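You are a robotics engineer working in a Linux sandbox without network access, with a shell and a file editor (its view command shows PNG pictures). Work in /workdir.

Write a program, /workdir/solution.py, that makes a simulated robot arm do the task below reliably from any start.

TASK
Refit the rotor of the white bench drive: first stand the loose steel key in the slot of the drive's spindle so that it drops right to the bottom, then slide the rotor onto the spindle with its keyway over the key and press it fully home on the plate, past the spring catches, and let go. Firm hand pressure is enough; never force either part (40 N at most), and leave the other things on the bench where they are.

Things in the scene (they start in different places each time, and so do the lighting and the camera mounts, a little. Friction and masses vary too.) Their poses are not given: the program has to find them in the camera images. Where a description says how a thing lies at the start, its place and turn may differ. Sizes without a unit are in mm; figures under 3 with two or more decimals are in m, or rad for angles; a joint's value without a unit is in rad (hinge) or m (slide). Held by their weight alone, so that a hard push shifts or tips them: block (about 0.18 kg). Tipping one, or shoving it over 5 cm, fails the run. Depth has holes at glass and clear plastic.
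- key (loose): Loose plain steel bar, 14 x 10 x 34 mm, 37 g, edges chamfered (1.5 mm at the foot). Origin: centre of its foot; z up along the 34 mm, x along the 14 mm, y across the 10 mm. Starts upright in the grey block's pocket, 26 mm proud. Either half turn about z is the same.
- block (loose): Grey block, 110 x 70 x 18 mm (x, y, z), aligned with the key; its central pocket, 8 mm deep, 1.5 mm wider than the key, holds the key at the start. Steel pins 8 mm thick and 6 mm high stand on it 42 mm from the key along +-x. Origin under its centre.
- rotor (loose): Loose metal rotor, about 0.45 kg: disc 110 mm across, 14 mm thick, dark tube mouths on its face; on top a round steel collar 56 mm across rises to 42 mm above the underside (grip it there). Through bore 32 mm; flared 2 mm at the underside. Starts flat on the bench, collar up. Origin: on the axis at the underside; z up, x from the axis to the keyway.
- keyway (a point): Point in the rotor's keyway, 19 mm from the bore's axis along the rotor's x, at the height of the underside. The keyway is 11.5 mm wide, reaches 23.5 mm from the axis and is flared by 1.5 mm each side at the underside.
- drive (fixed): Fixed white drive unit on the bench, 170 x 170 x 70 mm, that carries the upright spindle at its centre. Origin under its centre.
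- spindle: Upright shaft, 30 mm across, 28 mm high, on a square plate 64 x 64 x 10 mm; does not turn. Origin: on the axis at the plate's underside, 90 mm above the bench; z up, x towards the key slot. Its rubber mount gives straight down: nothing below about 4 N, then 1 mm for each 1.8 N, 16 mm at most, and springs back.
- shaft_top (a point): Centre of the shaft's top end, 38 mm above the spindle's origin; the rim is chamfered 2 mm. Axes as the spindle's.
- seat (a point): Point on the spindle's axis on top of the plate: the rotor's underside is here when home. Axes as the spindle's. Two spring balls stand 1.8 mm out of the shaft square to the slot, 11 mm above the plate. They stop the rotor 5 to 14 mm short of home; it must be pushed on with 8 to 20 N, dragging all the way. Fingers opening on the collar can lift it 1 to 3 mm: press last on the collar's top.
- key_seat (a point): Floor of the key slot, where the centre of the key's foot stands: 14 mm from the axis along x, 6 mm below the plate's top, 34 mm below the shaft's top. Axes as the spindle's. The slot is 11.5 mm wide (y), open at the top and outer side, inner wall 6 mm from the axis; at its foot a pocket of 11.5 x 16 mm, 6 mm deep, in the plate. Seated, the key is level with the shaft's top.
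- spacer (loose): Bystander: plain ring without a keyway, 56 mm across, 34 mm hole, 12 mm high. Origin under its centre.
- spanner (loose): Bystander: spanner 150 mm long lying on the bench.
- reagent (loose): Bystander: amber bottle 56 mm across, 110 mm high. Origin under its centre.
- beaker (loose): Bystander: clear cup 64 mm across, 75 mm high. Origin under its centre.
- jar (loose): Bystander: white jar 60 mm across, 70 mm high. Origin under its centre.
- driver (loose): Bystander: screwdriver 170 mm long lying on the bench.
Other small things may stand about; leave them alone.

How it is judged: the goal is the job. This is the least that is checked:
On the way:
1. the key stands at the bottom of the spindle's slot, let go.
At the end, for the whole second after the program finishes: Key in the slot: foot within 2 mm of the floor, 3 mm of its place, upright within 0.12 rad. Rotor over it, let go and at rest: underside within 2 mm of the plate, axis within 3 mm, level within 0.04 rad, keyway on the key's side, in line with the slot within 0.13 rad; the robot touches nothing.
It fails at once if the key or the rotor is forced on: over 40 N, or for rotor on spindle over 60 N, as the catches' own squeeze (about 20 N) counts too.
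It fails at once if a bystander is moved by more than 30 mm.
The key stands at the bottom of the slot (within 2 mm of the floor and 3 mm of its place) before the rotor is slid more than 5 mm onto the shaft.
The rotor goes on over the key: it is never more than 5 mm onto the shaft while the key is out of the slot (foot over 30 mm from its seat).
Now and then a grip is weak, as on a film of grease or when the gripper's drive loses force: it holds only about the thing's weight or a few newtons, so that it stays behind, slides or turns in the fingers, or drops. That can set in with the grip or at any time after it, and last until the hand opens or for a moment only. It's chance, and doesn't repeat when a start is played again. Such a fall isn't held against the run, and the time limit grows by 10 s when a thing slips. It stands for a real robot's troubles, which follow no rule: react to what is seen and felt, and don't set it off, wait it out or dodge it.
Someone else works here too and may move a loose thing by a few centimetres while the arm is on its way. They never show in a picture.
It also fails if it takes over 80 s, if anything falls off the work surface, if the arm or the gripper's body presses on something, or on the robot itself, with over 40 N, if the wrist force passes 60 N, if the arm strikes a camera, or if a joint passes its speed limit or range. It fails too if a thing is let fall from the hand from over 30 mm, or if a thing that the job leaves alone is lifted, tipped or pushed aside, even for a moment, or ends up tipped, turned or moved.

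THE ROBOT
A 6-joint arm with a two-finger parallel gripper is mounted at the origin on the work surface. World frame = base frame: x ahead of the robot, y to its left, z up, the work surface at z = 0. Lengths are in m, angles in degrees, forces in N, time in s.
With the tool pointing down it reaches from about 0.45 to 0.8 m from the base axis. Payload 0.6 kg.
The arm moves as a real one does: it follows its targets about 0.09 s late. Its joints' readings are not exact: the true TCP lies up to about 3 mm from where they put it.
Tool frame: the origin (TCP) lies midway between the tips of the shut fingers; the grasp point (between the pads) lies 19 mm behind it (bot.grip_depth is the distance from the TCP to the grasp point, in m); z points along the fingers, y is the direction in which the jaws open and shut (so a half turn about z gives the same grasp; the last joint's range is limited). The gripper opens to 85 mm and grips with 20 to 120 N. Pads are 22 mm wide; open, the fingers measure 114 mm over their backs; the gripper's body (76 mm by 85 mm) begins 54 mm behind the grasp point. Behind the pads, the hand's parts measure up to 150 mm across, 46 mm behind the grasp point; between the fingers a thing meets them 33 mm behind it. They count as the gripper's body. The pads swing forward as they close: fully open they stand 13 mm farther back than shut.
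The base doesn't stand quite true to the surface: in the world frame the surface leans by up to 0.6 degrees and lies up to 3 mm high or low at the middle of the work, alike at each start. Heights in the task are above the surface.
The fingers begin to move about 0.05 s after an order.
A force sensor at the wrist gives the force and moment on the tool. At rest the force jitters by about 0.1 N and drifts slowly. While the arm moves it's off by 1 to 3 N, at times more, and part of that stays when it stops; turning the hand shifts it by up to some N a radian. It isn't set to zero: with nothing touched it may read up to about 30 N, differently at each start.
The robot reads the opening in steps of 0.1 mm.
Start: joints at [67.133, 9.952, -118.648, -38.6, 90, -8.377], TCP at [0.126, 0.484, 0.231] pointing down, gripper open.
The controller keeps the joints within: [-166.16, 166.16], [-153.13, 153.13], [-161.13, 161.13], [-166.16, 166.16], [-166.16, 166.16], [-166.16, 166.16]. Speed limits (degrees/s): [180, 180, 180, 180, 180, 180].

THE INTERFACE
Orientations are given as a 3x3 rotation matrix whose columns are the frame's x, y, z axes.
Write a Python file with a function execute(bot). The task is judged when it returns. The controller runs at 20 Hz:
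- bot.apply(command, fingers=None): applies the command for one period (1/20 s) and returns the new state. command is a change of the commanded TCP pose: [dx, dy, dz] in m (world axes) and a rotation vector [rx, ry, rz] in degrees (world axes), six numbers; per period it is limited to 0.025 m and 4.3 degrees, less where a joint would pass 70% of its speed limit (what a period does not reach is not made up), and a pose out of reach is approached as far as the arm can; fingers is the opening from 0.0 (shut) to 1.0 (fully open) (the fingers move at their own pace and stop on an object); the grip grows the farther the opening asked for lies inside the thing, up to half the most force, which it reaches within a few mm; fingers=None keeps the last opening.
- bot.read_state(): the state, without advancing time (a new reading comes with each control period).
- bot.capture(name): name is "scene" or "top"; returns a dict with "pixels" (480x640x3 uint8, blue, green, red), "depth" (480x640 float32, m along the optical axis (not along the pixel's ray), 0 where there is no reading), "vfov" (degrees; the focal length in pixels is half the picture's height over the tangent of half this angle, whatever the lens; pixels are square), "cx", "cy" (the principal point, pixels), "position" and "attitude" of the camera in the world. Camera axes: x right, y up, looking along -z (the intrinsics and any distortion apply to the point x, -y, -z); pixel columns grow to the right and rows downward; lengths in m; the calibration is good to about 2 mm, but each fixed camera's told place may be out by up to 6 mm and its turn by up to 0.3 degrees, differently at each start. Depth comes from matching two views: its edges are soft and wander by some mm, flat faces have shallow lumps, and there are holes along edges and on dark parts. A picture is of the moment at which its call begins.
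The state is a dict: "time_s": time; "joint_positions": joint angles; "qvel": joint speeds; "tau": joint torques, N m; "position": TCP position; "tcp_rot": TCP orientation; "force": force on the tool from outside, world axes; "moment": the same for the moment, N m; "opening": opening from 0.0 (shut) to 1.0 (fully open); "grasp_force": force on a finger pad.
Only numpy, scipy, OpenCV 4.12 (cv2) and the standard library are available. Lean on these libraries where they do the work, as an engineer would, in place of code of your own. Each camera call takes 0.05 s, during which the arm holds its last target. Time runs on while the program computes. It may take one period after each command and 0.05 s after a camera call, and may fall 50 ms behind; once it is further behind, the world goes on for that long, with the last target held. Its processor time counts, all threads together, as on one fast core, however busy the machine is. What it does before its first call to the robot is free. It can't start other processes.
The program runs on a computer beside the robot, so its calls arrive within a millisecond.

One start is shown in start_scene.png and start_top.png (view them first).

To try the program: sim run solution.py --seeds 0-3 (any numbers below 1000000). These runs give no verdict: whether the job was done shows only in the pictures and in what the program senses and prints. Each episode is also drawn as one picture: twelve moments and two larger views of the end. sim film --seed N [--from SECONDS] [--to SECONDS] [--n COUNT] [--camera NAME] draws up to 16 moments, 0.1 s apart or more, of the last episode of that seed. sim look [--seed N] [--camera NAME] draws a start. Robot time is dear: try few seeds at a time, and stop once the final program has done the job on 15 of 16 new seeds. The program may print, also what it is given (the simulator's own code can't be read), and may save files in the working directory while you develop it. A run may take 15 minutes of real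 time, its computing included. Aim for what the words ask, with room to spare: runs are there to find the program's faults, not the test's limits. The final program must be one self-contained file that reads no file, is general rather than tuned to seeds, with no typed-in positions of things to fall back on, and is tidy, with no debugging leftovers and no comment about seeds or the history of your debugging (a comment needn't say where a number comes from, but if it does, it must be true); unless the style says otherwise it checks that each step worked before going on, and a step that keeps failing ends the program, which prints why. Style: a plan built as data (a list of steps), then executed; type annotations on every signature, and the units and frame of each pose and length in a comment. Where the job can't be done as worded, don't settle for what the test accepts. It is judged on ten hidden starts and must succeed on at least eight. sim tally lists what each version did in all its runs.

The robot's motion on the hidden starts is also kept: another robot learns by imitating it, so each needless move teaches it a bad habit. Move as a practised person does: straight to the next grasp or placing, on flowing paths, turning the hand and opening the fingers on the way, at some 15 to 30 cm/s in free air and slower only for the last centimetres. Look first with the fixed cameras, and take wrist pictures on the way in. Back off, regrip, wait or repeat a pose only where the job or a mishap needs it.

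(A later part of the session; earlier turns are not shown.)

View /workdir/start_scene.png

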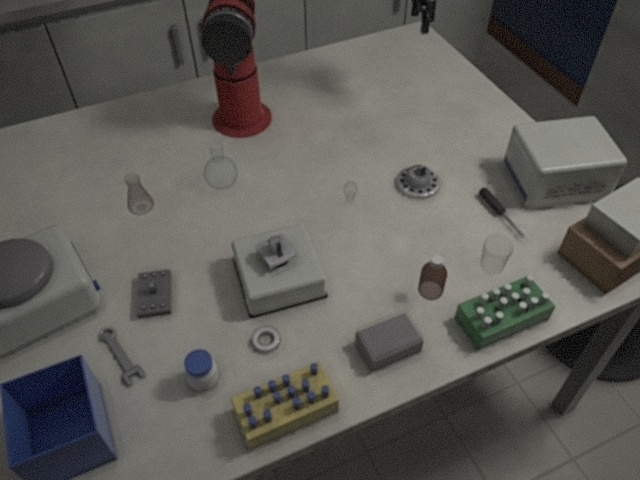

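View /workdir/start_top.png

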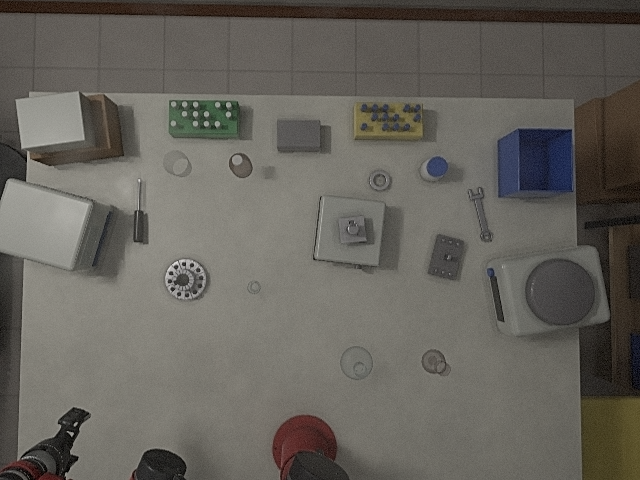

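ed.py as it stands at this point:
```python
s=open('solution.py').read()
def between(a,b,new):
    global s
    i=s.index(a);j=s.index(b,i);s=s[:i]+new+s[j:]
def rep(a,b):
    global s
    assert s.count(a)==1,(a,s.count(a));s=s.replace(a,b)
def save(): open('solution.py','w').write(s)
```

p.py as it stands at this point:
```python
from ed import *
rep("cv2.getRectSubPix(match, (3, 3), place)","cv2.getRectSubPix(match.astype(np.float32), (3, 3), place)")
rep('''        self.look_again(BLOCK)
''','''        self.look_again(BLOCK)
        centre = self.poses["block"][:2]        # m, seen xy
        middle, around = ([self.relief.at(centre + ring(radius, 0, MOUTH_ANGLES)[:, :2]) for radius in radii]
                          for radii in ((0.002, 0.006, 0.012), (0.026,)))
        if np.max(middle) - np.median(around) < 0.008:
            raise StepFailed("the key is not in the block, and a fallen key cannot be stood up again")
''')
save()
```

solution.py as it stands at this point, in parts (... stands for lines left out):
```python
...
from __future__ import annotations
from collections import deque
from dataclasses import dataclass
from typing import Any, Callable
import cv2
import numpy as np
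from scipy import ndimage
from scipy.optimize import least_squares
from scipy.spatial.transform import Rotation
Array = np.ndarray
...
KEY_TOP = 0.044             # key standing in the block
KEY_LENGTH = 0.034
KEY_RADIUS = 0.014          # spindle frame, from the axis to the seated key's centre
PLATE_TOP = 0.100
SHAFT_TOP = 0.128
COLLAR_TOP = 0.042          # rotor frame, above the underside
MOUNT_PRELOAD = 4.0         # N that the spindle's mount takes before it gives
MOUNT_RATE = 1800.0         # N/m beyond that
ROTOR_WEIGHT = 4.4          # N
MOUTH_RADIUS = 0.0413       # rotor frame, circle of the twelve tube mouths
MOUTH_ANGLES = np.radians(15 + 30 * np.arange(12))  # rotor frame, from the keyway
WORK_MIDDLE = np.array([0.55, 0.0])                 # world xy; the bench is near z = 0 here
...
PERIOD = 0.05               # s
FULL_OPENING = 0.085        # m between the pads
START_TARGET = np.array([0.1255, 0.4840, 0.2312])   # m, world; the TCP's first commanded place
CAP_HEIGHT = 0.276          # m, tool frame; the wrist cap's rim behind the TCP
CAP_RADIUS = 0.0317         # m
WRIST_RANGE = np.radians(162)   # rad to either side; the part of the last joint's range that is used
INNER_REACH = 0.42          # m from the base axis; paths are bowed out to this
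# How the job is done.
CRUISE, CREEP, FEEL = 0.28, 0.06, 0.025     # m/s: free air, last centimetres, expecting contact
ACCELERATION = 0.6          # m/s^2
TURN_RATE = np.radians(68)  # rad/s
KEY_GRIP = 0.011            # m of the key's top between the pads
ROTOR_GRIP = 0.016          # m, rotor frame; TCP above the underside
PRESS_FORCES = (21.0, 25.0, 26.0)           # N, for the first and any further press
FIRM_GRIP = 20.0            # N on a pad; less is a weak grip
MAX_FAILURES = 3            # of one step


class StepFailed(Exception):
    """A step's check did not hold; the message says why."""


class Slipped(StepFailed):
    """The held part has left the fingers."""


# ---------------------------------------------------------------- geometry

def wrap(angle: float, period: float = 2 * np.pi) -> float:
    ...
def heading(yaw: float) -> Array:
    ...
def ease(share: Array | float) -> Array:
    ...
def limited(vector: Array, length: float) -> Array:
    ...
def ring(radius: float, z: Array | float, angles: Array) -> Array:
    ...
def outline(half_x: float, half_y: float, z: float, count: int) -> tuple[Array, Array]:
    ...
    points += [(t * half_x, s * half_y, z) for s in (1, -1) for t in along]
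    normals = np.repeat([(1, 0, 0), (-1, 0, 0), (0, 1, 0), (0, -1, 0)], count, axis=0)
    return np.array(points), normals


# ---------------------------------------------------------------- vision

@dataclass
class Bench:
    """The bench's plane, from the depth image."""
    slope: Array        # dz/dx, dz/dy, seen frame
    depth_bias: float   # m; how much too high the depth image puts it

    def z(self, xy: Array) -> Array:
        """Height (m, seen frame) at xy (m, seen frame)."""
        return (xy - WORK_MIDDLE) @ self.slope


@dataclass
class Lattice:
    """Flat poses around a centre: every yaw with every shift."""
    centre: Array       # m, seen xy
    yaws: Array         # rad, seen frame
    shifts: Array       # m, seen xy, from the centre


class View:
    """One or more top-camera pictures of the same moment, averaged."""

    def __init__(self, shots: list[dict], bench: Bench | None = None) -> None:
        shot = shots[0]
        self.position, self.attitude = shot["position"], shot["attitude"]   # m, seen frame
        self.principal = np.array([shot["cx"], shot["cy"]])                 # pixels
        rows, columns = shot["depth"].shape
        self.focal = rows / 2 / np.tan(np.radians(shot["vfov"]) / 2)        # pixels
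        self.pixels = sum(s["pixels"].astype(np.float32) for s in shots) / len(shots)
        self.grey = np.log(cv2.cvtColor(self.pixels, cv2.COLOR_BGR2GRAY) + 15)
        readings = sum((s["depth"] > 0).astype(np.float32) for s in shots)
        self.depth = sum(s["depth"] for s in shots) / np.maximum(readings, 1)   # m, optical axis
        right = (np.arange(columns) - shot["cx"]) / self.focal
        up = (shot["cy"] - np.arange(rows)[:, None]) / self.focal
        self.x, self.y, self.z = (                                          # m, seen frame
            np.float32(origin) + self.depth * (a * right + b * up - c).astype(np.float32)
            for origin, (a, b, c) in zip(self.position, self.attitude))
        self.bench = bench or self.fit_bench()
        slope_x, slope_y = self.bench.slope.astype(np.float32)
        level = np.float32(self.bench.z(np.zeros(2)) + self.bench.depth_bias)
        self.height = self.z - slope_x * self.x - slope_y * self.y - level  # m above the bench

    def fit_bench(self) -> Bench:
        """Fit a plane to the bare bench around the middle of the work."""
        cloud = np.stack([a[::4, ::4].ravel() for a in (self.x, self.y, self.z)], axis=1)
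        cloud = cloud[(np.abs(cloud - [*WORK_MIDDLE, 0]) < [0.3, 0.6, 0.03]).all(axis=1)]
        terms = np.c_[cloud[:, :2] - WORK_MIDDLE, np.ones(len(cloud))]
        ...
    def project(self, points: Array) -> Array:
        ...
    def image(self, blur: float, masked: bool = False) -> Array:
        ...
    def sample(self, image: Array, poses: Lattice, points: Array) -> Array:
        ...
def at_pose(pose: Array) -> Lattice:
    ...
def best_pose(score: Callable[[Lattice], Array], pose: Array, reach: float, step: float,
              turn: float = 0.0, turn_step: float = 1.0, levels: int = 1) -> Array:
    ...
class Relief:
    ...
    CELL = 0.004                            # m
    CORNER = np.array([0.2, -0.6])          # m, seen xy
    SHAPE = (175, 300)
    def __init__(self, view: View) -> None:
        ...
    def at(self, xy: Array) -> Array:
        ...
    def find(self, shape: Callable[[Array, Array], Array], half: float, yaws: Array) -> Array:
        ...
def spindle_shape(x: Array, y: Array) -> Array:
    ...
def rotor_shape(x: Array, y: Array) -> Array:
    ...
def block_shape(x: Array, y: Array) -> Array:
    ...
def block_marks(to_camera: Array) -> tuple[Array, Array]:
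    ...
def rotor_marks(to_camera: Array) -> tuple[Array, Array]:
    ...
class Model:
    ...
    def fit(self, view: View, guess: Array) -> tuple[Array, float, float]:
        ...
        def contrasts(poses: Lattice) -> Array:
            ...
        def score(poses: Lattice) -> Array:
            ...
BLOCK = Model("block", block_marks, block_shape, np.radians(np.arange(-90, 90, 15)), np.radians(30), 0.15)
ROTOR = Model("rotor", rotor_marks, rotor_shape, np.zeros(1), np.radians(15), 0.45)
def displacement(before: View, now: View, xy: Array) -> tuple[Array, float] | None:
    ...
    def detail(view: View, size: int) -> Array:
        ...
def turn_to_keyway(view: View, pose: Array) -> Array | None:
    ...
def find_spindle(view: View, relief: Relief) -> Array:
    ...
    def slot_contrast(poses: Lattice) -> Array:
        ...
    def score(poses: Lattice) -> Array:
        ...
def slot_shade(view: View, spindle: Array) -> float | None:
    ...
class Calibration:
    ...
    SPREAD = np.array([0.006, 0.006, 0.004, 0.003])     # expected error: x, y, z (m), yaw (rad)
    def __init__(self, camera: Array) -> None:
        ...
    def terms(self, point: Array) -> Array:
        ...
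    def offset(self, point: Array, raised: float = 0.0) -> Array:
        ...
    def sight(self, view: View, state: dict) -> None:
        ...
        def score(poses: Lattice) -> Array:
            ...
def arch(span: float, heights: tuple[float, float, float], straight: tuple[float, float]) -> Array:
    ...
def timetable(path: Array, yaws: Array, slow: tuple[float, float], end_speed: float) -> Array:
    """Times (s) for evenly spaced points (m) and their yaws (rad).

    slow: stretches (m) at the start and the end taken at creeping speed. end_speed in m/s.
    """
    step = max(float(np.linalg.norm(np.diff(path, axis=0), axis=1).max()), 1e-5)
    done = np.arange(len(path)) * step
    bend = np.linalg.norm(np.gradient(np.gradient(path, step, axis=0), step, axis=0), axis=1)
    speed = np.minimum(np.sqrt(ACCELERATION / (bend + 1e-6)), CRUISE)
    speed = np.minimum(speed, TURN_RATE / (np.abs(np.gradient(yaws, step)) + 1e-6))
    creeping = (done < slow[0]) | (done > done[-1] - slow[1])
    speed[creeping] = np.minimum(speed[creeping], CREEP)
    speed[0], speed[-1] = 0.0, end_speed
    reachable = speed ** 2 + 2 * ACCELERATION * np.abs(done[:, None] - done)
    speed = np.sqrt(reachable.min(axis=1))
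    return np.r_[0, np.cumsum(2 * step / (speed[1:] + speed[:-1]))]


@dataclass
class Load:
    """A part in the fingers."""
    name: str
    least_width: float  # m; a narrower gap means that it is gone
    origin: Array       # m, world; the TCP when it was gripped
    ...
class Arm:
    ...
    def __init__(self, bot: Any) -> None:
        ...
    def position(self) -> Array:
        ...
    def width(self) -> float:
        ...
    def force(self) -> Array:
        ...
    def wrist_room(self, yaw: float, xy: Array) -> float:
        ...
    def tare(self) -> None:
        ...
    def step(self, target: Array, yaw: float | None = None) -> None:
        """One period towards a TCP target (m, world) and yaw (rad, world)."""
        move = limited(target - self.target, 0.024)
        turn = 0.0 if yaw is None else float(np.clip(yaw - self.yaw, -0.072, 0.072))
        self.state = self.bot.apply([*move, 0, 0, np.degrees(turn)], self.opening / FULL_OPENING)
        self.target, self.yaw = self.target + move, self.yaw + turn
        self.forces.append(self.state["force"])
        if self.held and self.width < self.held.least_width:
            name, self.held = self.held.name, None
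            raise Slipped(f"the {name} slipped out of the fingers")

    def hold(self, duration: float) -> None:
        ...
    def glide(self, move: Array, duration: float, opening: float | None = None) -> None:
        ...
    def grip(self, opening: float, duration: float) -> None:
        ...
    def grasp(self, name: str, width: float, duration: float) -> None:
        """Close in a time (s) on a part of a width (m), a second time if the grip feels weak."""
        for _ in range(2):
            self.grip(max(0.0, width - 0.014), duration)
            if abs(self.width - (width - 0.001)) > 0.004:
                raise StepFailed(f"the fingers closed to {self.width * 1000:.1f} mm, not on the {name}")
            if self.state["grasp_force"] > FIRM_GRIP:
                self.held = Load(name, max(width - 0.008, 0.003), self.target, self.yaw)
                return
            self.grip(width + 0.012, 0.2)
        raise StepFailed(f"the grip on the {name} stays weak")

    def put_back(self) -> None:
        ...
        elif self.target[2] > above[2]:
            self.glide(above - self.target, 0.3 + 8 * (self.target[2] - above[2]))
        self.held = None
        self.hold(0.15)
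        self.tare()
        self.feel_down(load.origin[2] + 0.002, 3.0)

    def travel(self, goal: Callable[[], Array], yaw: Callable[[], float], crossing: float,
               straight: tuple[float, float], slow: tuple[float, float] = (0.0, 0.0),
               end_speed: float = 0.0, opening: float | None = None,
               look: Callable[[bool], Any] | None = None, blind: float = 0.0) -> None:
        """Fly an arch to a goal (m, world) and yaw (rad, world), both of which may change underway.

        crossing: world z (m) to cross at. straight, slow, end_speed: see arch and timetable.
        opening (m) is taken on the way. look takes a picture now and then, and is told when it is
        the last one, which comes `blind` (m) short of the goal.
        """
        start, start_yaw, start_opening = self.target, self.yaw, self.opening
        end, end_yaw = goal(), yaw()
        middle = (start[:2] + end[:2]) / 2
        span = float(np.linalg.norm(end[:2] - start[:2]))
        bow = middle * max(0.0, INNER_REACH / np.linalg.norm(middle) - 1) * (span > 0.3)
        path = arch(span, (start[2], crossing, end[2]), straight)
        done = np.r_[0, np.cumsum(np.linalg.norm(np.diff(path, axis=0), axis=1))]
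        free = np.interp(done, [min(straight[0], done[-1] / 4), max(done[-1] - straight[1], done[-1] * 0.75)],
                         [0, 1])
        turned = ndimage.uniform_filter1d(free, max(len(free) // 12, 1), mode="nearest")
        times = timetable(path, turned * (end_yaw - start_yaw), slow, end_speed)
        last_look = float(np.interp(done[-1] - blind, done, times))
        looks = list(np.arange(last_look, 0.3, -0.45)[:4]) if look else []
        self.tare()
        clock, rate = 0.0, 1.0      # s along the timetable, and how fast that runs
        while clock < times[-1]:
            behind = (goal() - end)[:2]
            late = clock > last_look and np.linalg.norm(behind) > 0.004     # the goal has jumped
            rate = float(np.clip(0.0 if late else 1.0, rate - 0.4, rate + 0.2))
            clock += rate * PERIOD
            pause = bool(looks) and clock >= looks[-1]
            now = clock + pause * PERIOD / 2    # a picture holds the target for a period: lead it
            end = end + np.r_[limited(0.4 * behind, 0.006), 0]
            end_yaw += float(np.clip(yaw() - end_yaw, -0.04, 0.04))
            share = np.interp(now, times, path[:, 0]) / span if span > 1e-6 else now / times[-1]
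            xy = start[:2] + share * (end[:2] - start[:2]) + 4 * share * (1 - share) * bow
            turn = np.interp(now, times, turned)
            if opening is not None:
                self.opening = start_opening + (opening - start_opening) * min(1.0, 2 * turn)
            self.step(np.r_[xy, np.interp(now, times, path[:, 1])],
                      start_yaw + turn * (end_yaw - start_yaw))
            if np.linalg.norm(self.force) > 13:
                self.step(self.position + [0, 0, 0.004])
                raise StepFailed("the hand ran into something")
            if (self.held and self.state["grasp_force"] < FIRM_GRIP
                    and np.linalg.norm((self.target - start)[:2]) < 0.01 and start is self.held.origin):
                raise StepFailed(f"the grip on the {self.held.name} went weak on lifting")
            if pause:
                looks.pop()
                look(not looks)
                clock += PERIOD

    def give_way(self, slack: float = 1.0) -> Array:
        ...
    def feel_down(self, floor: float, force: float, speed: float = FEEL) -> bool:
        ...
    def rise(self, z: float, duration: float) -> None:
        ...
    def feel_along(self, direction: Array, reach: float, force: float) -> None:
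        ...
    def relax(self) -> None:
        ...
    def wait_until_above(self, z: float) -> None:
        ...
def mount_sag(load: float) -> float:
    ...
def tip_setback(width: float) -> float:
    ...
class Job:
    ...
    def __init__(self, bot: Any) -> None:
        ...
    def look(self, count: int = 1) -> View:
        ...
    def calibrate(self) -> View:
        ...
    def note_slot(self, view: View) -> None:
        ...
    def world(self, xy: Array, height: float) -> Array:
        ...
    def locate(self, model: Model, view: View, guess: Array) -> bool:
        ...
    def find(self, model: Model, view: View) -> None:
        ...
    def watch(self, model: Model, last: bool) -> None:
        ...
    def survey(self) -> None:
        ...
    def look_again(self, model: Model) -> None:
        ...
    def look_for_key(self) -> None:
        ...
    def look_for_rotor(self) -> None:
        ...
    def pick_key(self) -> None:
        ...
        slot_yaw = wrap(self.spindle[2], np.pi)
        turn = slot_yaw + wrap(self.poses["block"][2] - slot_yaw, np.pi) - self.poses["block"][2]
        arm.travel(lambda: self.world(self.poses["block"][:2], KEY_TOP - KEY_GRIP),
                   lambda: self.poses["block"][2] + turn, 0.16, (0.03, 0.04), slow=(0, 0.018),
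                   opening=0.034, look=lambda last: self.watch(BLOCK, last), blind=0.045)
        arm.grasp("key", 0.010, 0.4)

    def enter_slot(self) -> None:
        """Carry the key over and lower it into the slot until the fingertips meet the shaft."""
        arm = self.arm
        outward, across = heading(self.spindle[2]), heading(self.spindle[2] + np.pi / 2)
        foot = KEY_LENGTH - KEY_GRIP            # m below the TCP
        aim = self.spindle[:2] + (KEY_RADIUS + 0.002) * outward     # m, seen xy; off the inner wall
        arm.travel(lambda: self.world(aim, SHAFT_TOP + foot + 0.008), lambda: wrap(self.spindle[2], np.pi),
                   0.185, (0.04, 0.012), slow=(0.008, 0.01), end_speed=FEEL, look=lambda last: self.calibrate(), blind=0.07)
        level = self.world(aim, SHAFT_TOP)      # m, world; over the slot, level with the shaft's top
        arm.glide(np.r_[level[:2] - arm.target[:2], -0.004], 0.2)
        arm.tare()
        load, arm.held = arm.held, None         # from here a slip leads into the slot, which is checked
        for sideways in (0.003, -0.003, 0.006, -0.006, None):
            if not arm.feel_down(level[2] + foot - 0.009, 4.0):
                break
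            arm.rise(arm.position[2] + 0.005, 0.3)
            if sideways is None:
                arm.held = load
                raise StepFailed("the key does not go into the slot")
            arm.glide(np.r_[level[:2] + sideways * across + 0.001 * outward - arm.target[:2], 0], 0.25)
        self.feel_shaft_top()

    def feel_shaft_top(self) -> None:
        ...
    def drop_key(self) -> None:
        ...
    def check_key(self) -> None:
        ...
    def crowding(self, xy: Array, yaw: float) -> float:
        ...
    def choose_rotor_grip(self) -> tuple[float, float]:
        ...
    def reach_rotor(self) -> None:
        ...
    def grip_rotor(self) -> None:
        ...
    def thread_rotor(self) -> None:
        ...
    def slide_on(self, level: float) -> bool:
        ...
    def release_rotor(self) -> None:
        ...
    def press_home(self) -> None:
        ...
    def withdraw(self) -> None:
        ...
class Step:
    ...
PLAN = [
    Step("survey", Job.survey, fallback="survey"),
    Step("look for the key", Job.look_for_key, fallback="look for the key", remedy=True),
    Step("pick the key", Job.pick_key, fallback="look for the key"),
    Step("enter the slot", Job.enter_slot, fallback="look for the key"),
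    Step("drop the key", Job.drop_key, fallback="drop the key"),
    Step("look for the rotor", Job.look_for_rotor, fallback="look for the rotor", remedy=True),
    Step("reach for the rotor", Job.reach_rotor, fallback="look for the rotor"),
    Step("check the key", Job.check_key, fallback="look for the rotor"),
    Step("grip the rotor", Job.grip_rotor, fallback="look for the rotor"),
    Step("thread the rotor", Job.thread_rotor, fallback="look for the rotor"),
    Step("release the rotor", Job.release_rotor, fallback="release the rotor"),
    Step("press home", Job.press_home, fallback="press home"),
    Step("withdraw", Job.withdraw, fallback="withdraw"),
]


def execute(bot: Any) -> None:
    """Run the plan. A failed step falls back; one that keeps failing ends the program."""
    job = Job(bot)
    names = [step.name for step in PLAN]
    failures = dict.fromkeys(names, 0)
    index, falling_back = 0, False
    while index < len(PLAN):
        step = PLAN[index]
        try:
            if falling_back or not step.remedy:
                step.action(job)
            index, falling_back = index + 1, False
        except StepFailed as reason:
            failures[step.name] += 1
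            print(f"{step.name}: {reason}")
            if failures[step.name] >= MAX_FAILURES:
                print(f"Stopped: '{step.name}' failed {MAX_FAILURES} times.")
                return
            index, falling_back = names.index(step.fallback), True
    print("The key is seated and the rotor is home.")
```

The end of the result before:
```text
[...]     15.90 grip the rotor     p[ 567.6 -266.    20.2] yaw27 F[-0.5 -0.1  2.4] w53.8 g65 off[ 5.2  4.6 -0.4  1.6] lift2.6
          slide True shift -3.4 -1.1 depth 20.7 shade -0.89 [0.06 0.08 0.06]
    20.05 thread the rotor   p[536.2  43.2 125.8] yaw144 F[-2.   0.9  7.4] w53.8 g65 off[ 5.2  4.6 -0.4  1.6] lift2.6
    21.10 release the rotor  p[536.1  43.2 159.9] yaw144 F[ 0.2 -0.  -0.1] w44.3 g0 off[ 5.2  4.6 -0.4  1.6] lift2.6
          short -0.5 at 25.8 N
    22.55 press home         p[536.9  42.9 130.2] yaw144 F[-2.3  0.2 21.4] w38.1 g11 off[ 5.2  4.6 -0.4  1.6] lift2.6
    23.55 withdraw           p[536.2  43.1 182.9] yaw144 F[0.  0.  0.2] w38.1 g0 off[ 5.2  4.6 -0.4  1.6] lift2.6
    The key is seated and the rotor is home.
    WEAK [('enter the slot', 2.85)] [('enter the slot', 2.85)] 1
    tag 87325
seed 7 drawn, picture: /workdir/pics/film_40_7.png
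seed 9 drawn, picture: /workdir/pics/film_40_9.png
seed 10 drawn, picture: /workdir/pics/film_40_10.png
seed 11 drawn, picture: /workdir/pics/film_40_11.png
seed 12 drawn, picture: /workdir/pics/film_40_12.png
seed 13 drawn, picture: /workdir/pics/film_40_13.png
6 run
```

```bash
cd /workdir; cat > p.py <<'E'
from ed import *
rep('''class Slipped(StepFailed):''','''class WeakGrip(StepFailed):
    """The grip went weak while the part was still over the place it came from."""


class Slipped(StepFailed):''')
rep('raise StepFailed(f"the grip on the {self.held.name} went','raise WeakGrip(f"the grip on the {self.held.name} went')
rep('FIRM_GRIP = 20.0','FIRM_GRIP = 35.0')
rep('    least_width: float  # m; a narrower gap means that it is gone\n','    width: float        # m, across the grip\n')
rep('self.width < self.held.least_width','self.width < max(self.held.width - 0.008, 0.003)')
rep('Load(name, max(width - 0.008, 0.003), self','Load(name, width, self')
rep('''    def travel(self''','''    def regrip(self) -> None:
        """Set the held part down, open the fingers and take it again."""
        load = self.held
        self.put_back()
        self.grip(load.width + 0.012, 0.2)
        self.glide(load.origin - self.target, 0.15)
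        self.grasp(load.name, load.width, 0.3)

    def travel(self''')
rep('''    def enter_slot''','''    def regrip(self) -> None:
        """Renew a grip that went weak."""
        self.arm.regrip()

    def enter_slot''')
between('@dataclass\nclass Step:','def execute','''@dataclass
class Step:
    """One step of the plan."""
    name: str
    action: Callable[[Job], None]
    fallback: str                   # the step to go on from when this one fails
    on_weak_grip: str | None = None  # the same, when it fails by a weak grip
    remedy: bool = False            # run only when another step falls back on it
    attempts: int = 3


PLAN = [
    Step("survey", Job.survey, "survey"),
    Step("look for the key", Job.look_for_key, "look for the key", remedy=True, attempts=2),
    Step("pick the key", Job.pick_key, "look for the key"),
    Step("regrip the key", Job.regrip, "look for the key", remedy=True),
    Step("enter the slot", Job.enter_slot, "look for the key", on_weak_grip="regrip the key"),
    Step("drop the key", Job.drop_key, "drop the key"),
    Step("look for the rotor", Job.look_for_rotor, "look for the rotor", remedy=True),
    Step("reach for the rotor", Job.reach_rotor, "look for the rotor"),
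    Step("check the key", Job.check_key, "look for the rotor", attempts=2),
    Step("grip the rotor", Job.grip_rotor, "look for the rotor"),
    Step("regrip the rotor", Job.regrip, "look for the rotor", remedy=True),
    Step("thread the rotor", Job.thread_rotor, "look for the rotor", on_weak_grip="regrip the rotor"),
    Step("release the rotor", Job.release_rotor, "release the rotor"),
    Step("press home", Job.press_home, "press home"),
    Step("withdraw", Job.withdraw, "withdraw"),
]


''')
rep('MAX_FAILURES = 3            # of one step\n','')
between('            if failures[step.name] >=','    print("The key is seated','''            if failures[step.name] >= step.attempts:
                print(f"Stopped: '{step.name}' failed {step.attempts} times.")
                return
            fallback = step.on_weak_grip if isinstance(reason, WeakGrip) else step.fallback
            index, falling_back = names.index(fallback), True
''')
save()
E
python3 p.py; wc -l solution.py; sed -n '400,$p' solution.py
```

```text
1067 solution.py
    """The top camera's error against the arm, learnt from sightings of the wrist cap."""
    SPREAD = np.array([0.006, 0.006, 0.004, 0.003])     # expected error: x, y, z (m), yaw (rad)

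    def __init__(self, camera: Array) -> None:
        self.camera = camera                            # m, seen frame
        self.error = np.zeros(4)
        self.equations = np.c_[np.diag(1 / self.SPREAD), np.zeros(4)]   # rows of [terms, value] / noise

    def terms(self, point: Array) -> Array:
        """How each error shifts the seen xy of a point (m, seen frame); 2 x 4."""
        x, y, z = point - self.camera
        return np.array([[1, 0, x / z, -y], [0, 1, y / z, x]])

    def offset(self, point: Array, raised: float = 0.0) -> Array:
        """Seen minus world xy (m) of a point (m, seen frame) that is `raised` (m) above its z."""
        return self.terms(point) @ (self.error - [0, 0, raised, 0])

    def sight(self, view: View, state: dict) -> None:
        """Fit the cap's far rim, which stands clear of the wrist when seen at a slant."""
        centre = state["position"] - CAP_HEIGHT * state["tcp_rot"][:, 2]    # m, world
        away = centre - self.camera
        slant = np.hypot(*away[:2]) / -away[2]
        if slant < 0.1:
            return
        angles = np.arctan2(away[1], away[0]) + np.radians(np.linspace(-85, 85, 40))
        z = centre[2] - view.bench.z(centre[:2])
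        red = cv2.GaussianBlur(view.pixels[..., 2], (0, 0), 0.6)            # the arm is bright in it

        def score(poses: Lattice) -> Array:
            rise = (view.sample(red, poses, ring(CAP_RADIUS + 0.0015, z, angles))
                    - view.sample(red, poses, ring(CAP_RADIUS - 0.0015, z, angles)))
            return np.sqrt(np.maximum(rise, 0)).mean(axis=1)

        pose = best_pose(score, np.r_[centre[:2], 0], 0.018, 0.002, levels=5)
        if score(at_pose(pose))[0] < (4.5 if slant > 0.19 else 6.5):
            return
        speed = abs(np.radians(state["qvel"][0])) * np.hypot(*centre[:2])   # m/s, of the swing
        noise = np.hypot(0.0004 if slant > 0.19 else 0.0008, 0.003 * speed)  # m
        self.equations = np.r_[self.equations, np.c_[self.terms(centre), pose[:2] - centre[:2]] / noise]
        terms, values = self.equations[:, :4], self.equations[:, 4]
        self.error = least_squares(lambda error: terms @ error - values, np.linalg.lstsq(terms, values, rcond=None)[0],
                                   lambda error: terms.copy(), loss="soft_l1", f_scale=1.5, x_scale=self.SPREAD).x


# ---------------------------------------------------------------- motion

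def arch(span: float, heights: tuple[float, float, float], straight: tuple[float, float]) -> Array:
    """Up, across and down with rounded corners, as points (m along the way, m world z).

    span: horizontal distance (m). heights: world z (m) of start, crossing and end.
    straight: upright stretches (m) kept at the start and at the end.
    """
    start, crossing, end = heights
    corners = np.array([(0, max(start, crossing)), (span, max(end, crossing))])
    along = (corners[1] - corners[0]) * min(0.5, 0.14 / max(span, 1e-6))
    t = np.linspace(0, 1, 60)[:, None]
    bends = [((0, min(start + straight[0], corners[0, 1])), corners[0], corners[0] + along),
             (corners[1] - along, corners[1], (span, min(end + straight[1], corners[1, 1])))]
    curves = [(1 - t) ** 2 * a + 2 * t * (1 - t) * b + t ** 2 * c for a, b, c in bends]
    rough = np.vstack([(0, start), *curves, (span, end)])
    length = np.r_[0, np.cumsum(np.linalg.norm(np.diff(rough, axis=0), axis=1) + 1e-9)]
    even = np.linspace(0, length[-1], max(int(length[-1] / 0.002), 8))
    return np.c_[np.interp(even, length, rough[:, 0]), np.interp(even, length, rough[:, 1])]


def timetable(path: Array, yaws: Array, slow: tuple[float, float], end_speed: float) -> Array:
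    """Times (s) for evenly spaced points (m) and their yaws (rad).

    slow: stretches (m) at the start and the end taken at creeping speed. end_speed in m/s.
    """
    step = max(float(np.linalg.norm(np.diff(path, axis=0), axis=1).max()), 1e-5)
    done = np.arange(len(path)) * step
    bend = np.linalg.norm(np.gradient(np.gradient(path, step, axis=0), step, axis=0), axis=1)
    speed = np.minimum(np.sqrt(ACCELERATION / (bend + 1e-6)), CRUISE)
    speed = np.minimum(speed, TURN_RATE / (np.abs(np.gradient(yaws, step)) + 1e-6))
    creeping = (done < slow[0]) | (done > done[-1] - slow[1])
    speed[creeping] = np.minimum(speed[creeping], CREEP)
    speed[0], speed[-1] = 0.0, end_speed
    reachable = speed ** 2 + 2 * ACCELERATION * np.abs(done[:, None] - done)
    speed = np.sqrt(reachable.min(axis=1))
    return np.r_[0, np.cumsum(2 * step / (speed[1:] + speed[:-1]))]


@dataclass
class Load:
    """A part in the fingers."""
    name: str
    width: float        # m, across the grip
    origin: Array       # m, world; the TCP when it was gripped
    yaw: float          # rad, world; the hand's yaw then


class Arm:
    """The commanded pose of the downward-pointing hand, and what the hand feels."""

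    def __init__(self, bot: Any) -> None:
        self.bot = bot
        self.state = bot.read_state()
        self.target = START_TARGET.copy()       # m, world; commanded TCP
        self.yaw = float(np.arctan2(*self.state["tcp_rot"][1::-1, 0]))  # rad, world; tool x
        self.opening = FULL_OPENING             # m, commanded
        self.forces = deque([self.state["force"]], maxlen=6)            # N, world; latest readings
        self.zero = self.state["force"]         # N, world; the reading with nothing touched
        self.free = self.target                 # m, world; last target while sinking without load
        self.held: Load | None = None

    @property
    def position(self) -> Array:
        """TCP as read (m, world)."""
        return self.state["position"]

    @property
    def width(self) -> float:
        """Gap between the pads as read (m)."""
        return self.state["opening"] * FULL_OPENING

    @property
    def force(self) -> Array:
        """Force on the tool (N, world) since the last tare."""
        return self.state["force"] - self.zero

    def wrist_room(self, yaw: float, xy: Array) -> float:
        """Range (rad) that the last joint has left with the hand at a yaw (rad) and xy (m), world."""
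        base = np.radians(self.state["joint_positions"][0])
        sideways = self.position[:2] @ heading(base + np.pi / 2)        # m, TCP beside the arm's plane
        base = np.arctan2(xy[1], xy[0]) - np.arcsin(sideways / np.hypot(*xy))
        return float(WRIST_RANGE - abs(base - yaw))

    def tare(self) -> None:
        """Take the latest readings as no force."""
        self.zero = np.mean(self.forces, axis=0)

    def step(self, target: Array, yaw: float | None = None) -> None:
        """One period towards a TCP target (m, world) and yaw (rad, world)."""
        move = limited(target - self.target, 0.024)
        turn = 0.0 if yaw is None else float(np.clip(yaw - self.yaw, -0.072, 0.072))
        self.state = self.bot.apply([*move, 0, 0, np.degrees(turn)], self.opening / FULL_OPENING)
        self.target, self.yaw = self.target + move, self.yaw + turn
        self.forces.append(self.state["force"])
        if self.held and self.width < max(self.held.width - 0.008, 0.003):
            name, self.held = self.held.name, None
            raise Slipped(f"the {name} slipped out of the fingers")

    def hold(self, duration: float) -> None:
        """Stay for a time (s)."""
        for _ in range(round(duration / PERIOD)):
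            self.step(self.target)

    def glide(self, move: Array, duration: float, opening: float | None = None) -> None:
        """A short smooth move (m, world) in a time (s), changing the opening (m) on the way."""
        start, was = self.target, self.opening
        count = round(duration / PERIOD)
        for share in np.arange(1, count + 1) / count:
            self.opening = was if opening is None else was + (opening - was) * share
            self.step(start + ease(share) * np.asarray(move))

    def grip(self, opening: float, duration: float) -> None:
        """Move the fingers to an opening (m) in a time (s) and wait until they stand."""
        self.glide(np.zeros(3), duration, opening)
        for _ in range(12):
            before = self.width
            self.hold(PERIOD)
            if abs(self.width - before) < 0.0004:
                break

    def grasp(self, name: str, width: float, duration: float) -> None:
        """Close in a time (s) on a part of a width (m), a second time if the grip feels weak."""
        for _ in range(2):
            self.grip(max(0.0, width - 0.014), duration)
            if abs(self.width - (width - 0.001)) > 0.004:
                raise StepFailed(f"the fingers closed to {self.width * 1000:.1f} mm, not on the {name}")
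            if self.state["grasp_force"] > FIRM_GRIP:
                self.held = Load(name, width, self.target, self.yaw)
                return
            self.grip(width + 0.012, 0.2)
        raise StepFailed(f"the grip on the {name} stays weak")

    def put_back(self) -> None:
        """Set the held part down where it was taken from."""
        load = self.held
        above = load.origin + [0, 0, 0.012]     # m, world
        if np.linalg.norm((self.target - above)[:2]) > 0.02:
            self.travel(lambda: above, lambda: load.yaw, 0.185, (0.03, 0.07), slow=(0.02, 0.02))
        elif self.target[2] > above[2]:
            self.glide(above - self.target, 0.3 + 8 * (self.target[2] - above[2]))
        self.held = None
        self.hold(0.15)
        self.tare()
        self.feel_down(load.origin[2] + 0.002, 3.0)

    def regrip(self) -> None:
        """Set the held part down, open the fingers and take it again."""
        load = self.held
        self.put_back()
        self.grip(load.width + 0.012, 0.2)
        self.glide(load.origin - self.target, 0.15)
        self.grasp(load.name, load.width, 0.3)

    def travel(self, goal: Callable[[], Array], yaw: Callable[[], float], crossing: float,
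               straight: tuple[float, float], slow: tuple[float, float] = (0.0, 0.0),
               end_speed: float = 0.0, opening: float | None = None,
               look: Callable[[bool], Any] | None = None, blind: float = 0.0) -> None:
        """Fly an arch to a goal (m, world) and yaw (rad, world), both of which may change underway.

        crossing: world z (m) to cross at. straight, slow, end_speed: see arch and timetable.
        opening (m) is taken on the way. look takes a picture now and then, and is told when it is
        the last one, which comes `blind` (m) short of the goal.
        """
        start, start_yaw, start_opening = self.target, self.yaw, self.opening
        end, end_yaw = goal(), yaw()
        middle = (start[:2] + end[:2]) / 2
        span = float(np.linalg.norm(end[:2] - start[:2]))
        bow = middle * max(0.0, INNER_REACH / np.linalg.norm(middle) - 1) * (span > 0.3)
        path = arch(span, (start[2], crossing, end[2]), straight)
        done = np.r_[0, np.cumsum(np.linalg.norm(np.diff(path, axis=0), axis=1))]
        free = np.interp(done, [min(straight[0], done[-1] / 4), max(done[-1] - straight[1], done[-1] * 0.75)],
                         [0, 1])
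        turned = ndimage.uniform_filter1d(free, max(len(free) // 12, 1), mode="nearest")
        times = timetable(path, turned * (end_yaw - start_yaw), slow, end_speed)
        last_look = float(np.interp(done[-1] - blind, done, times))
        looks = list(np.arange(last_look, 0.3, -0.45)[:4]) if look else []
        self.tare()
        clock, rate = 0.0, 1.0      # s along the timetable, and how fast that runs
        while clock < times[-1]:
            behind = (goal() - end)[:2]
            late = clock > last_look and np.linalg.norm(behind) > 0.004     # the goal has jumped
            rate = float(np.clip(0.0 if late else 1.0, rate - 0.4, rate + 0.2))
            clock += rate * PERIOD
            pause = bool(looks) and clock >= looks[-1]
            now = clock + pause * PERIOD / 2    # a picture holds the target for a period: lead it
            end = end + np.r_[limited(0.4 * behind, 0.006), 0]
            end_yaw += float(np.clip(yaw() - end_yaw, -0.04, 0.04))
            share = np.interp(now, times, path[:, 0]) / span if span > 1e-6 else now / times[-1]
            xy = start[:2] + share * (end[:2] - start[:2]) + 4 * share * (1 - share) * bow
            turn = np.interp(now, times, turned)
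            if opening is not None:
                self.opening = start_opening + (opening - start_opening) * min(1.0, 2 * turn)
            self.step(np.r_[xy, np.interp(now, times, path[:, 1])],
                      start_yaw + turn * (end_yaw - start_yaw))
            if np.linalg.norm(self.force) > 13:
                self.step(self.position + [0, 0, 0.004])
                raise StepFailed("the hand ran into something")
            if (self.held and self.state["grasp_force"] < FIRM_GRIP
                    and np.linalg.norm((self.target - start)[:2]) < 0.01 and start is self.held.origin):
                raise WeakGrip(f"the grip on the {self.held.name} went weak on lifting")
            if pause:
                looks.pop()
                look(not looks)
                clock += PERIOD

    def give_way(self, slack: float = 1.0) -> Array:
        """Step (m, world xy) that eases a sideways force beyond a slack (N)."""
        sideways = self.force[:2]
        return limited(0.00022 * (sideways - limited(sideways, slack)), 0.0012)

    def feel_down(self, floor: float, force: float, speed: float = FEEL) -> bool:
        """Sink at a speed (m/s), giving way sideways, until a force (N) pushes back.

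        Returns False if the TCP reaches the floor (m, world z) first.
        """
        while self.position[2] > floor and self.target[2] > floor - 0.02:
            if self.force[2] < 1.5:
                self.free = self.target
            self.step(self.target + np.r_[self.give_way(), -speed * PERIOD])
            if self.force[2] > force:
                return True
        return False

    def rise(self, z: float, duration: float) -> None:
        """Rise to a world z (m) in a time (s), undoing the sideways give as the load comes off."""
        start, count = self.target, round(duration / PERIOD)
        for share in ease(np.arange(1, count + 1) / count):
            height = start[2] + share * (z - start[2])
            undone = min(1.0, (height - start[2]) / max(min(self.free[2], z) - start[2], 0.001))
            self.step(np.r_[start[:2] + undone * (self.free - start)[:2], height])

    def feel_along(self, direction: Array, reach: float, force: float) -> None:
        """Slide along a unit direction (world xy) for up to a reach (m).

        Where a force (N) resists, stop just clear of it.
        """
        for _ in range(round(reach / 0.0005)):
            sideways = self.give_way(0.6)
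< truncated lines 285-370 >
...ame] = pose, (view, pose)
        return pose is not None

    def find(self, model: Model, view: View) -> None:
        """Search the whole bench for a part."""
        if not self.locate(model, view, self.relief.find(model.shape, 0.06, model.yaws)):
            raise StepFailed(f"the {model.name} is not to be seen standing on the bench")

    def watch(self, model: Model, last: bool) -> None:
        """Calibrate, and follow a part in case somebody moves it; by the last look that must be sure."""
        view = self.calibrate()
        self.note_slot(view)
        before, pose = self.sightings[model.name]
        moved = displacement(before, view, pose[:2])
        if moved is None:
            return
        shifted, likeness = pose + [*moved[0], 0], moved[1]
        if self.locate(model, view, shifted):
            return
        if likeness > 0.6:
            self.poses[model.name] = shifted
        elif last:
            raise StepFailed(f"the {model.name} has been moved")

    def survey(self) -> None:
        """Find the bench, the spindle, the block and the rotor."""
        view = self.look(2)
        self.bench, self.relief = view.bench, Relief(view)
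        self.calibration = Calibration(view.position)
        self.spindle = find_spindle(view, self.relief)
        self.empty_shade = slot_shade(view, self.spindle)
        self.find(BLOCK, view)
        self.find(ROTOR, view)

    def look_again(self, model: Model) -> None:
        """Put back what is held, swing the arm out of the camera's way and find a part anew."""
        arm = self.arm
        if arm.held:
            arm.put_back()
        if arm.opening < arm.width:
            arm.grip(min(arm.width + 0.016, FULL_OPENING), 0.25)
        bearing = float(np.arctan2(arm.position[1], arm.position[0]))       # rad, world
        swing = np.clip(bearing + 0.42 * np.sign(self.poses[model.name][1]), -1.3, 1.3) - bearing
        aside, yaw = np.r_[0.5 * heading(bearing + swing), 0.23], arm.yaw + swing   # m and rad, world
        arm.travel(lambda: aside, lambda: yaw, aside[2], (0.06, 0.0))
        view = self.look(2)
        self.relief = Relief(view)
        self.find(model, view)

    def look_for_key(self) -> None:
        """Find the block with the key again."""
        self.look_again(BLOCK)
        centre = self.poses["block"][:2]        # m, seen xy
        middle, around = ([self.relief.at(centre + ring(radius, 0, MOUTH_ANGLES)[:, :2]) for radius in radii]
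                          for radii in ((0.002, 0.006, 0.012), (0.026,)))
        if np.max(middle) - np.median(around) < 0.008:
            raise StepFailed("the key is not in the block, and a fallen key cannot be stood up again")

    def look_for_rotor(self) -> None:
        """Find the rotor again."""
        self.look_again(ROTOR)

    # -------- the key

    def pick_key(self) -> None:
        """Grip the top of the key across its thickness."""
        arm = self.arm
        slot_yaw = wrap(self.spindle[2], np.pi)
        turn = slot_yaw + wrap(self.poses["block"][2] - slot_yaw, np.pi) - self.poses["block"][2]
        arm.travel(lambda: self.world(self.poses["block"][:2], KEY_TOP - KEY_GRIP),
                   lambda: self.poses["block"][2] + turn, 0.16, (0.03, 0.04), slow=(0, 0.018),
                   opening=0.034, look=lambda last: self.watch(BLOCK, last), blind=0.045)
        arm.grasp("key", 0.010, 0.4)

    def regrip(self) -> None:
        """Renew a grip that went weak."""
        self.arm.regrip()

    def enter_slot(self) -> None:
        """Carry the key over and lower it into the slot until the fingertips meet the shaft."""
        arm = self.arm
        outward, across = heading(self.spindle[2]), heading(self.spindle[2] + np.pi / 2)
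        foot = KEY_LENGTH - KEY_GRIP            # m below the TCP
        aim = self.spindle[:2] + (KEY_RADIUS + 0.002) * outward     # m, seen xy; off the inner wall
        arm.travel(lambda: self.world(aim, SHAFT_TOP + foot + 0.008), lambda: wrap(self.spindle[2], np.pi),
                   0.185, (0.04, 0.012), slow=(0.008, 0.01), end_speed=FEEL, look=lambda last: self.calibrate(), blind=0.07)
        level = self.world(aim, SHAFT_TOP)      # m, world; over the slot, level with the shaft's top
        arm.glide(np.r_[level[:2] - arm.target[:2], -0.004], 0.2)
        arm.tare()
        load, arm.held = arm.held, None         # from here a slip leads into the slot, which is checked
        for sideways in (0.003, -0.003, 0.006, -0.006, None):
            if not arm.feel_down(level[2] + foot - 0.009, 4.0):
                break
            arm.rise(arm.position[2] + 0.005, 0.3)
            if sideways is None:
                arm.held = load
                raise StepFailed("the key does not go into the slot")
            arm.glide(np.r_[level[:2] + sideways * across + 0.001 * outward - arm.target[:2], 0], 0.25)
        self.feel_shaft_top()

    def feel_shaft_top(self) -> None:
        """Touch the shaft with the fingertips to learn its height, and rise just clear of it."""
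        arm = self.arm
        expected = self.world(self.spindle[:2], SHAFT_TOP)[2]       # m, world z
        if not (arm.feel_down(expected + 0.006, 4.0) or arm.feel_down(expected - 0.008, 3.0, 0.015)):
            raise StepFailed("the fingertips did not meet the shaft")
        top = arm.position[2] + mount_sag(arm.force[2])             # m, world z
        if abs(top - expected) > 0.007:
            raise StepFailed("the key is stuck part of the way into the slot")
        self.lift += top - expected
        arm.rise(top + 0.0025, 0.2)
        arm.wait_until_above(top + 0.0014)

    def drop_key(self) -> None:
        """Bring the key to the slot's inner wall, which leads into the pocket, and let it drop.

        Shutting the fingers over the shaft then shows whether it stands proud.
        """
        arm = self.arm
        if arm.width > 0.0035:                  # else it has slid out of the fingers already
            arm.feel_along(-heading(self.spindle[2]), 0.008, 1.3)
            arm.relax()
        self.felt = arm.position[:2]
        arm.grip(0.015, 0.25)
        arm.grip(0.001, 0.15)
        if arm.width > 0.0035:
            arm.glide([0, 0, 0.0015], 0.15)
            raise StepFailed("the key stands proud of the shaft")
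        self.shades.clear()

    def check_key(self) -> None:
        """See in the latest picture of the spindle that the key's top fills the slot."""
        if not self.shades:
            raise StepFailed("the arm hid the spindle in every picture")
        if self.shades[-1] < self.empty_shade / 2:
            raise StepFailed("the key is not standing in the slot")

    # -------- the rotor

    def crowding(self, xy: Array, yaw: float) -> float:
        """How far (m) neighbours reach into the open hand at a seen xy (m) and yaw (rad)."""
        out, wide = (a.ravel() for a in np.meshgrid([-0.085, -0.075, -0.065, 0.065, 0.075, 0.085],
                                                    [-0.02, 0, 0.02]))     # m, tool y and x
        points = xy + np.outer(out, heading(yaw + np.pi / 2)) + np.outer(wide, heading(yaw))
        room = np.interp(np.abs(out), [0.065, 0.085], [0.035, 0.07])       # m above the bench
        return max(0.0, float((self.relief.at(points) - room).max()))

    def choose_rotor_grip(self) -> tuple[float, float]:
        """Hand yaws (rad, world) to grip the rotor with and to put it on with.

        Both are in the wrist's range; little turning, a clear hand and jaws square to the keyway
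        are preferred.
        """
        arm, rotor = self.arm, self.poses["rotor"]
        options = []
        for turn in np.arange(-12, 13) * np.pi / 4:
            first = rotor[2] + turn
            nearest = first + wrap(self.spindle[2] - rotor[2])
            for second in (nearest, nearest - np.sign(nearest - first) * 2 * np.pi):
                if min(arm.wrist_room(first, rotor[:2]), arm.wrist_room(second, self.spindle[:2])) > 0.12:
                    cost = (abs(first - arm.yaw) + abs(second - first) + 1.2 * abs(np.sin(turn))
                            + 150 * self.crowding(rotor[:2], first))
                    options.append((cost, first, second))
        return min(options)[1:]

    def reach_rotor(self) -> None:
        """Bring the open fingers down around the rotor's collar."""
        arm = self.arm
        yaw, self.placing_yaw = self.choose_rotor_grip()
        planned = self.poses["rotor"][2]        # rad, seen frame
        arm.travel(lambda: self.world(self.poses["rotor"][:2], ROTOR_GRIP),
                   lambda: yaw + wrap(self.poses["rotor"][2] - planned, np.pi / 4),
                   0.16, (0.008, 0.06), slow=(0, 0.028), opening=0.078,
                   look=lambda last: self.watch(ROTOR, last), blind=0.06)
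        self.placing_yaw += wrap(arm.yaw - yaw - (self.poses["rotor"][2] - planned))

    def grip_rotor(self) -> None:
        """Grip the collar, and note how the rotor sits in the hand."""
        arm, rotor = self.arm, self.poses["rotor"]
        self.grip_height = arm.target[2] - self.world(rotor[:2], 0)[2]
        arm.grasp("rotor", 0.056, 0.45)

    def thread_rotor(self) -> None:
        """Carry the rotor over and lower it on shaft and key until the catches stop it."""
        arm = self.arm
        if arm.wrist_room(self.placing_yaw, self.spindle[:2]) < 0:
            raise StepFailed("the wrist cannot turn the keyway to the slot")
        outward, across = heading(self.spindle[2]), heading(self.spindle[2] + np.pi / 2)
        level = self.world(self.spindle[:2], SHAFT_TOP + self.grip_height)  # m, world; TCP at first contact
        level[:2] += across * ((self.felt - level[:2]) @ across)
        level[:2] += 0.0012 * outward           # the keyway's end has no flare: keep it off the key
        arm.travel(lambda: level + [0, 0, 0.011], lambda: self.placing_yaw, level[2] + 0.035, (0.07, 0.012),
                   slow=(0.006, 0.008), end_speed=FEEL)
        arm.glide([0, 0, -0.004], 0.2)
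        arm.tare()
        for x, y in ((0.003, 0), (0.001, 0.0035), (0.001, -0.0035), (-0.004, 0), (0, 0)):    # m, spindle frame
            if self.slide_on(level[2]):
                return
            arm.rise(max(level[2] + 0.006, arm.position[2] + 0.009), 0.4)
            arm.glide(np.r_[level[:2] + x * outward + y * across - arm.target[:2], 0], 0.25)
        raise StepFailed("the rotor does not go onto the shaft")

    def slide_on(self, level: float) -> bool:
        """Lower the rotor; True if it gets well below the TCP's world z (m) of first contact."""
        arm = self.arm
        try:
            for _ in range(3):
                arm.feel_down(level - 0.034, 7.0)
                if arm.position[2] < level - 0.011:
                    return True
                for _ in range(8):              # on a flare it may yet slide to the middle
                    arm.step(arm.target + np.r_[arm.give_way(0.5), 0])
                    if arm.force[2] < 4.0:
                        break
                else:
                    return False
        except Slipped:
            return True                         # it slid down the shaft; the press checks its height
        return False

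    def release_rotor(self) -> None:
        """Let go, and bring the fingertips over the collar's rim."""
        arm = self.arm
        arm.held = None
        clear = arm.position + [0, 0, COLLAR_TOP + 0.008 - self.grip_height]    # m, world
        arm.grip(0.066, 0.15)
        arm.glide(clear - arm.target, 0.5)
        arm.glide([0, 0, 0], 0.25, 0.038)
        arm.tare()

    def press_home(self) -> None:
        """Press on the collar's top, and check its height allowing for the mount's give."""
        arm = self.arm
        force = PRESS_FORCES[min(self.presses, len(PRESS_FORCES) - 1)]
        self.presses += 1
        home = self.world(self.spindle[:2], PLATE_TOP + COLLAR_TOP)[2] - tip_setback(arm.opening)  # m, world z
        if not (arm.feel_down(home - 0.022, force - 6, 0.035) and arm.feel_down(home - 0.022, force - 1, 0.015)):
            raise StepFailed("the fingertips did not meet the collar")
        arm.hold(0.2)
        short = arm.position[2] + mount_sag(arm.force[2] + ROTOR_WEIGHT) - home
        if short > 0.0018:
            arm.rise(home + short + 0.005, 0.7)
            raise StepFailed(f"the rotor stands {short * 1000:.1f} mm short of home")

    def withdraw(self) -> None:
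        """Let the mount spring back and lift the hand clear."""
        self.arm.rise(self.world(self.spindle[:2], PLATE_TOP + COLLAR_TOP + 0.04)[2], 1.0)


@dataclass
class Step:
    """One step of the plan."""
    name: str
    action: Callable[[Job], None]
    fallback: str                   # the step to go on from when this one fails
    on_weak_grip: str | None = None  # the same, when it fails by a weak grip
    remedy: bool = False            # run only when another step falls back on it
    attempts: int = 3


PLAN = [
    Step("survey", Job.survey, "survey"),
    Step("look for the key", Job.look_for_key, "look for the key", remedy=True, attempts=2),
    Step("pick the key", Job.pick_key, "look for the key"),
    Step("regrip the key", Job.regrip, "look for the key", remedy=True),
    Step("enter the slot", Job.enter_slot, "look for the key", on_weak_grip="regrip the key"),
    Step("drop the key", Job.drop_key, "drop the key"),
    Step("look for the rotor", Job.look_for_rotor, "look for the rotor", remedy=True),
    Step("reach for the rotor", Job.reach_rotor, "look for the rotor"),
    Step("check the key", Job.check_key, "look for the rotor", attempts=2),
    Step("grip the rotor", Job.grip_rotor, "look for the rotor"),
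    Step("regrip the rotor", Job.regrip, "look for the rotor", remedy=True),
    Step("thread the rotor", Job.thread_rotor, "look for the rotor", on_weak_grip="regrip the rotor"),
    Step("release the rotor", Job.release_rotor, "release the rotor"),
    Step("press home", Job.press_home, "press home"),
    Step("withdraw", Job.withdraw, "withdraw"),
]


def execute(bot: Any) -> None:
    """Run the plan. A failed step falls back; one that keeps failing ends the program."""
    job = Job(bot)
    names = [step.name for step in PLAN]
    failures = dict.fromkeys(names, 0)
    index, falling_back = 0, False
    while index < len(PLAN):
        step = PLAN[index]
        try:
            if falling_back or not step.remedy:
                step.action(job)
            index, falling_back = index + 1, False
        except StepFailed as reason:
            failures[step.name] += 1
            print(f"{step.name}: {reason}")
            if failures[step.name] >= step.attempts:
                print(f"Stopped: '{step.name}' failed {step.attempts} times.")
                return
            fallback = step.on_weak_grip if isinstance(reason, WeakGrip) else step.fallback
            index, falling_back = names.index(fallback), True
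    print("The key is seated and the rotor is home.")
```

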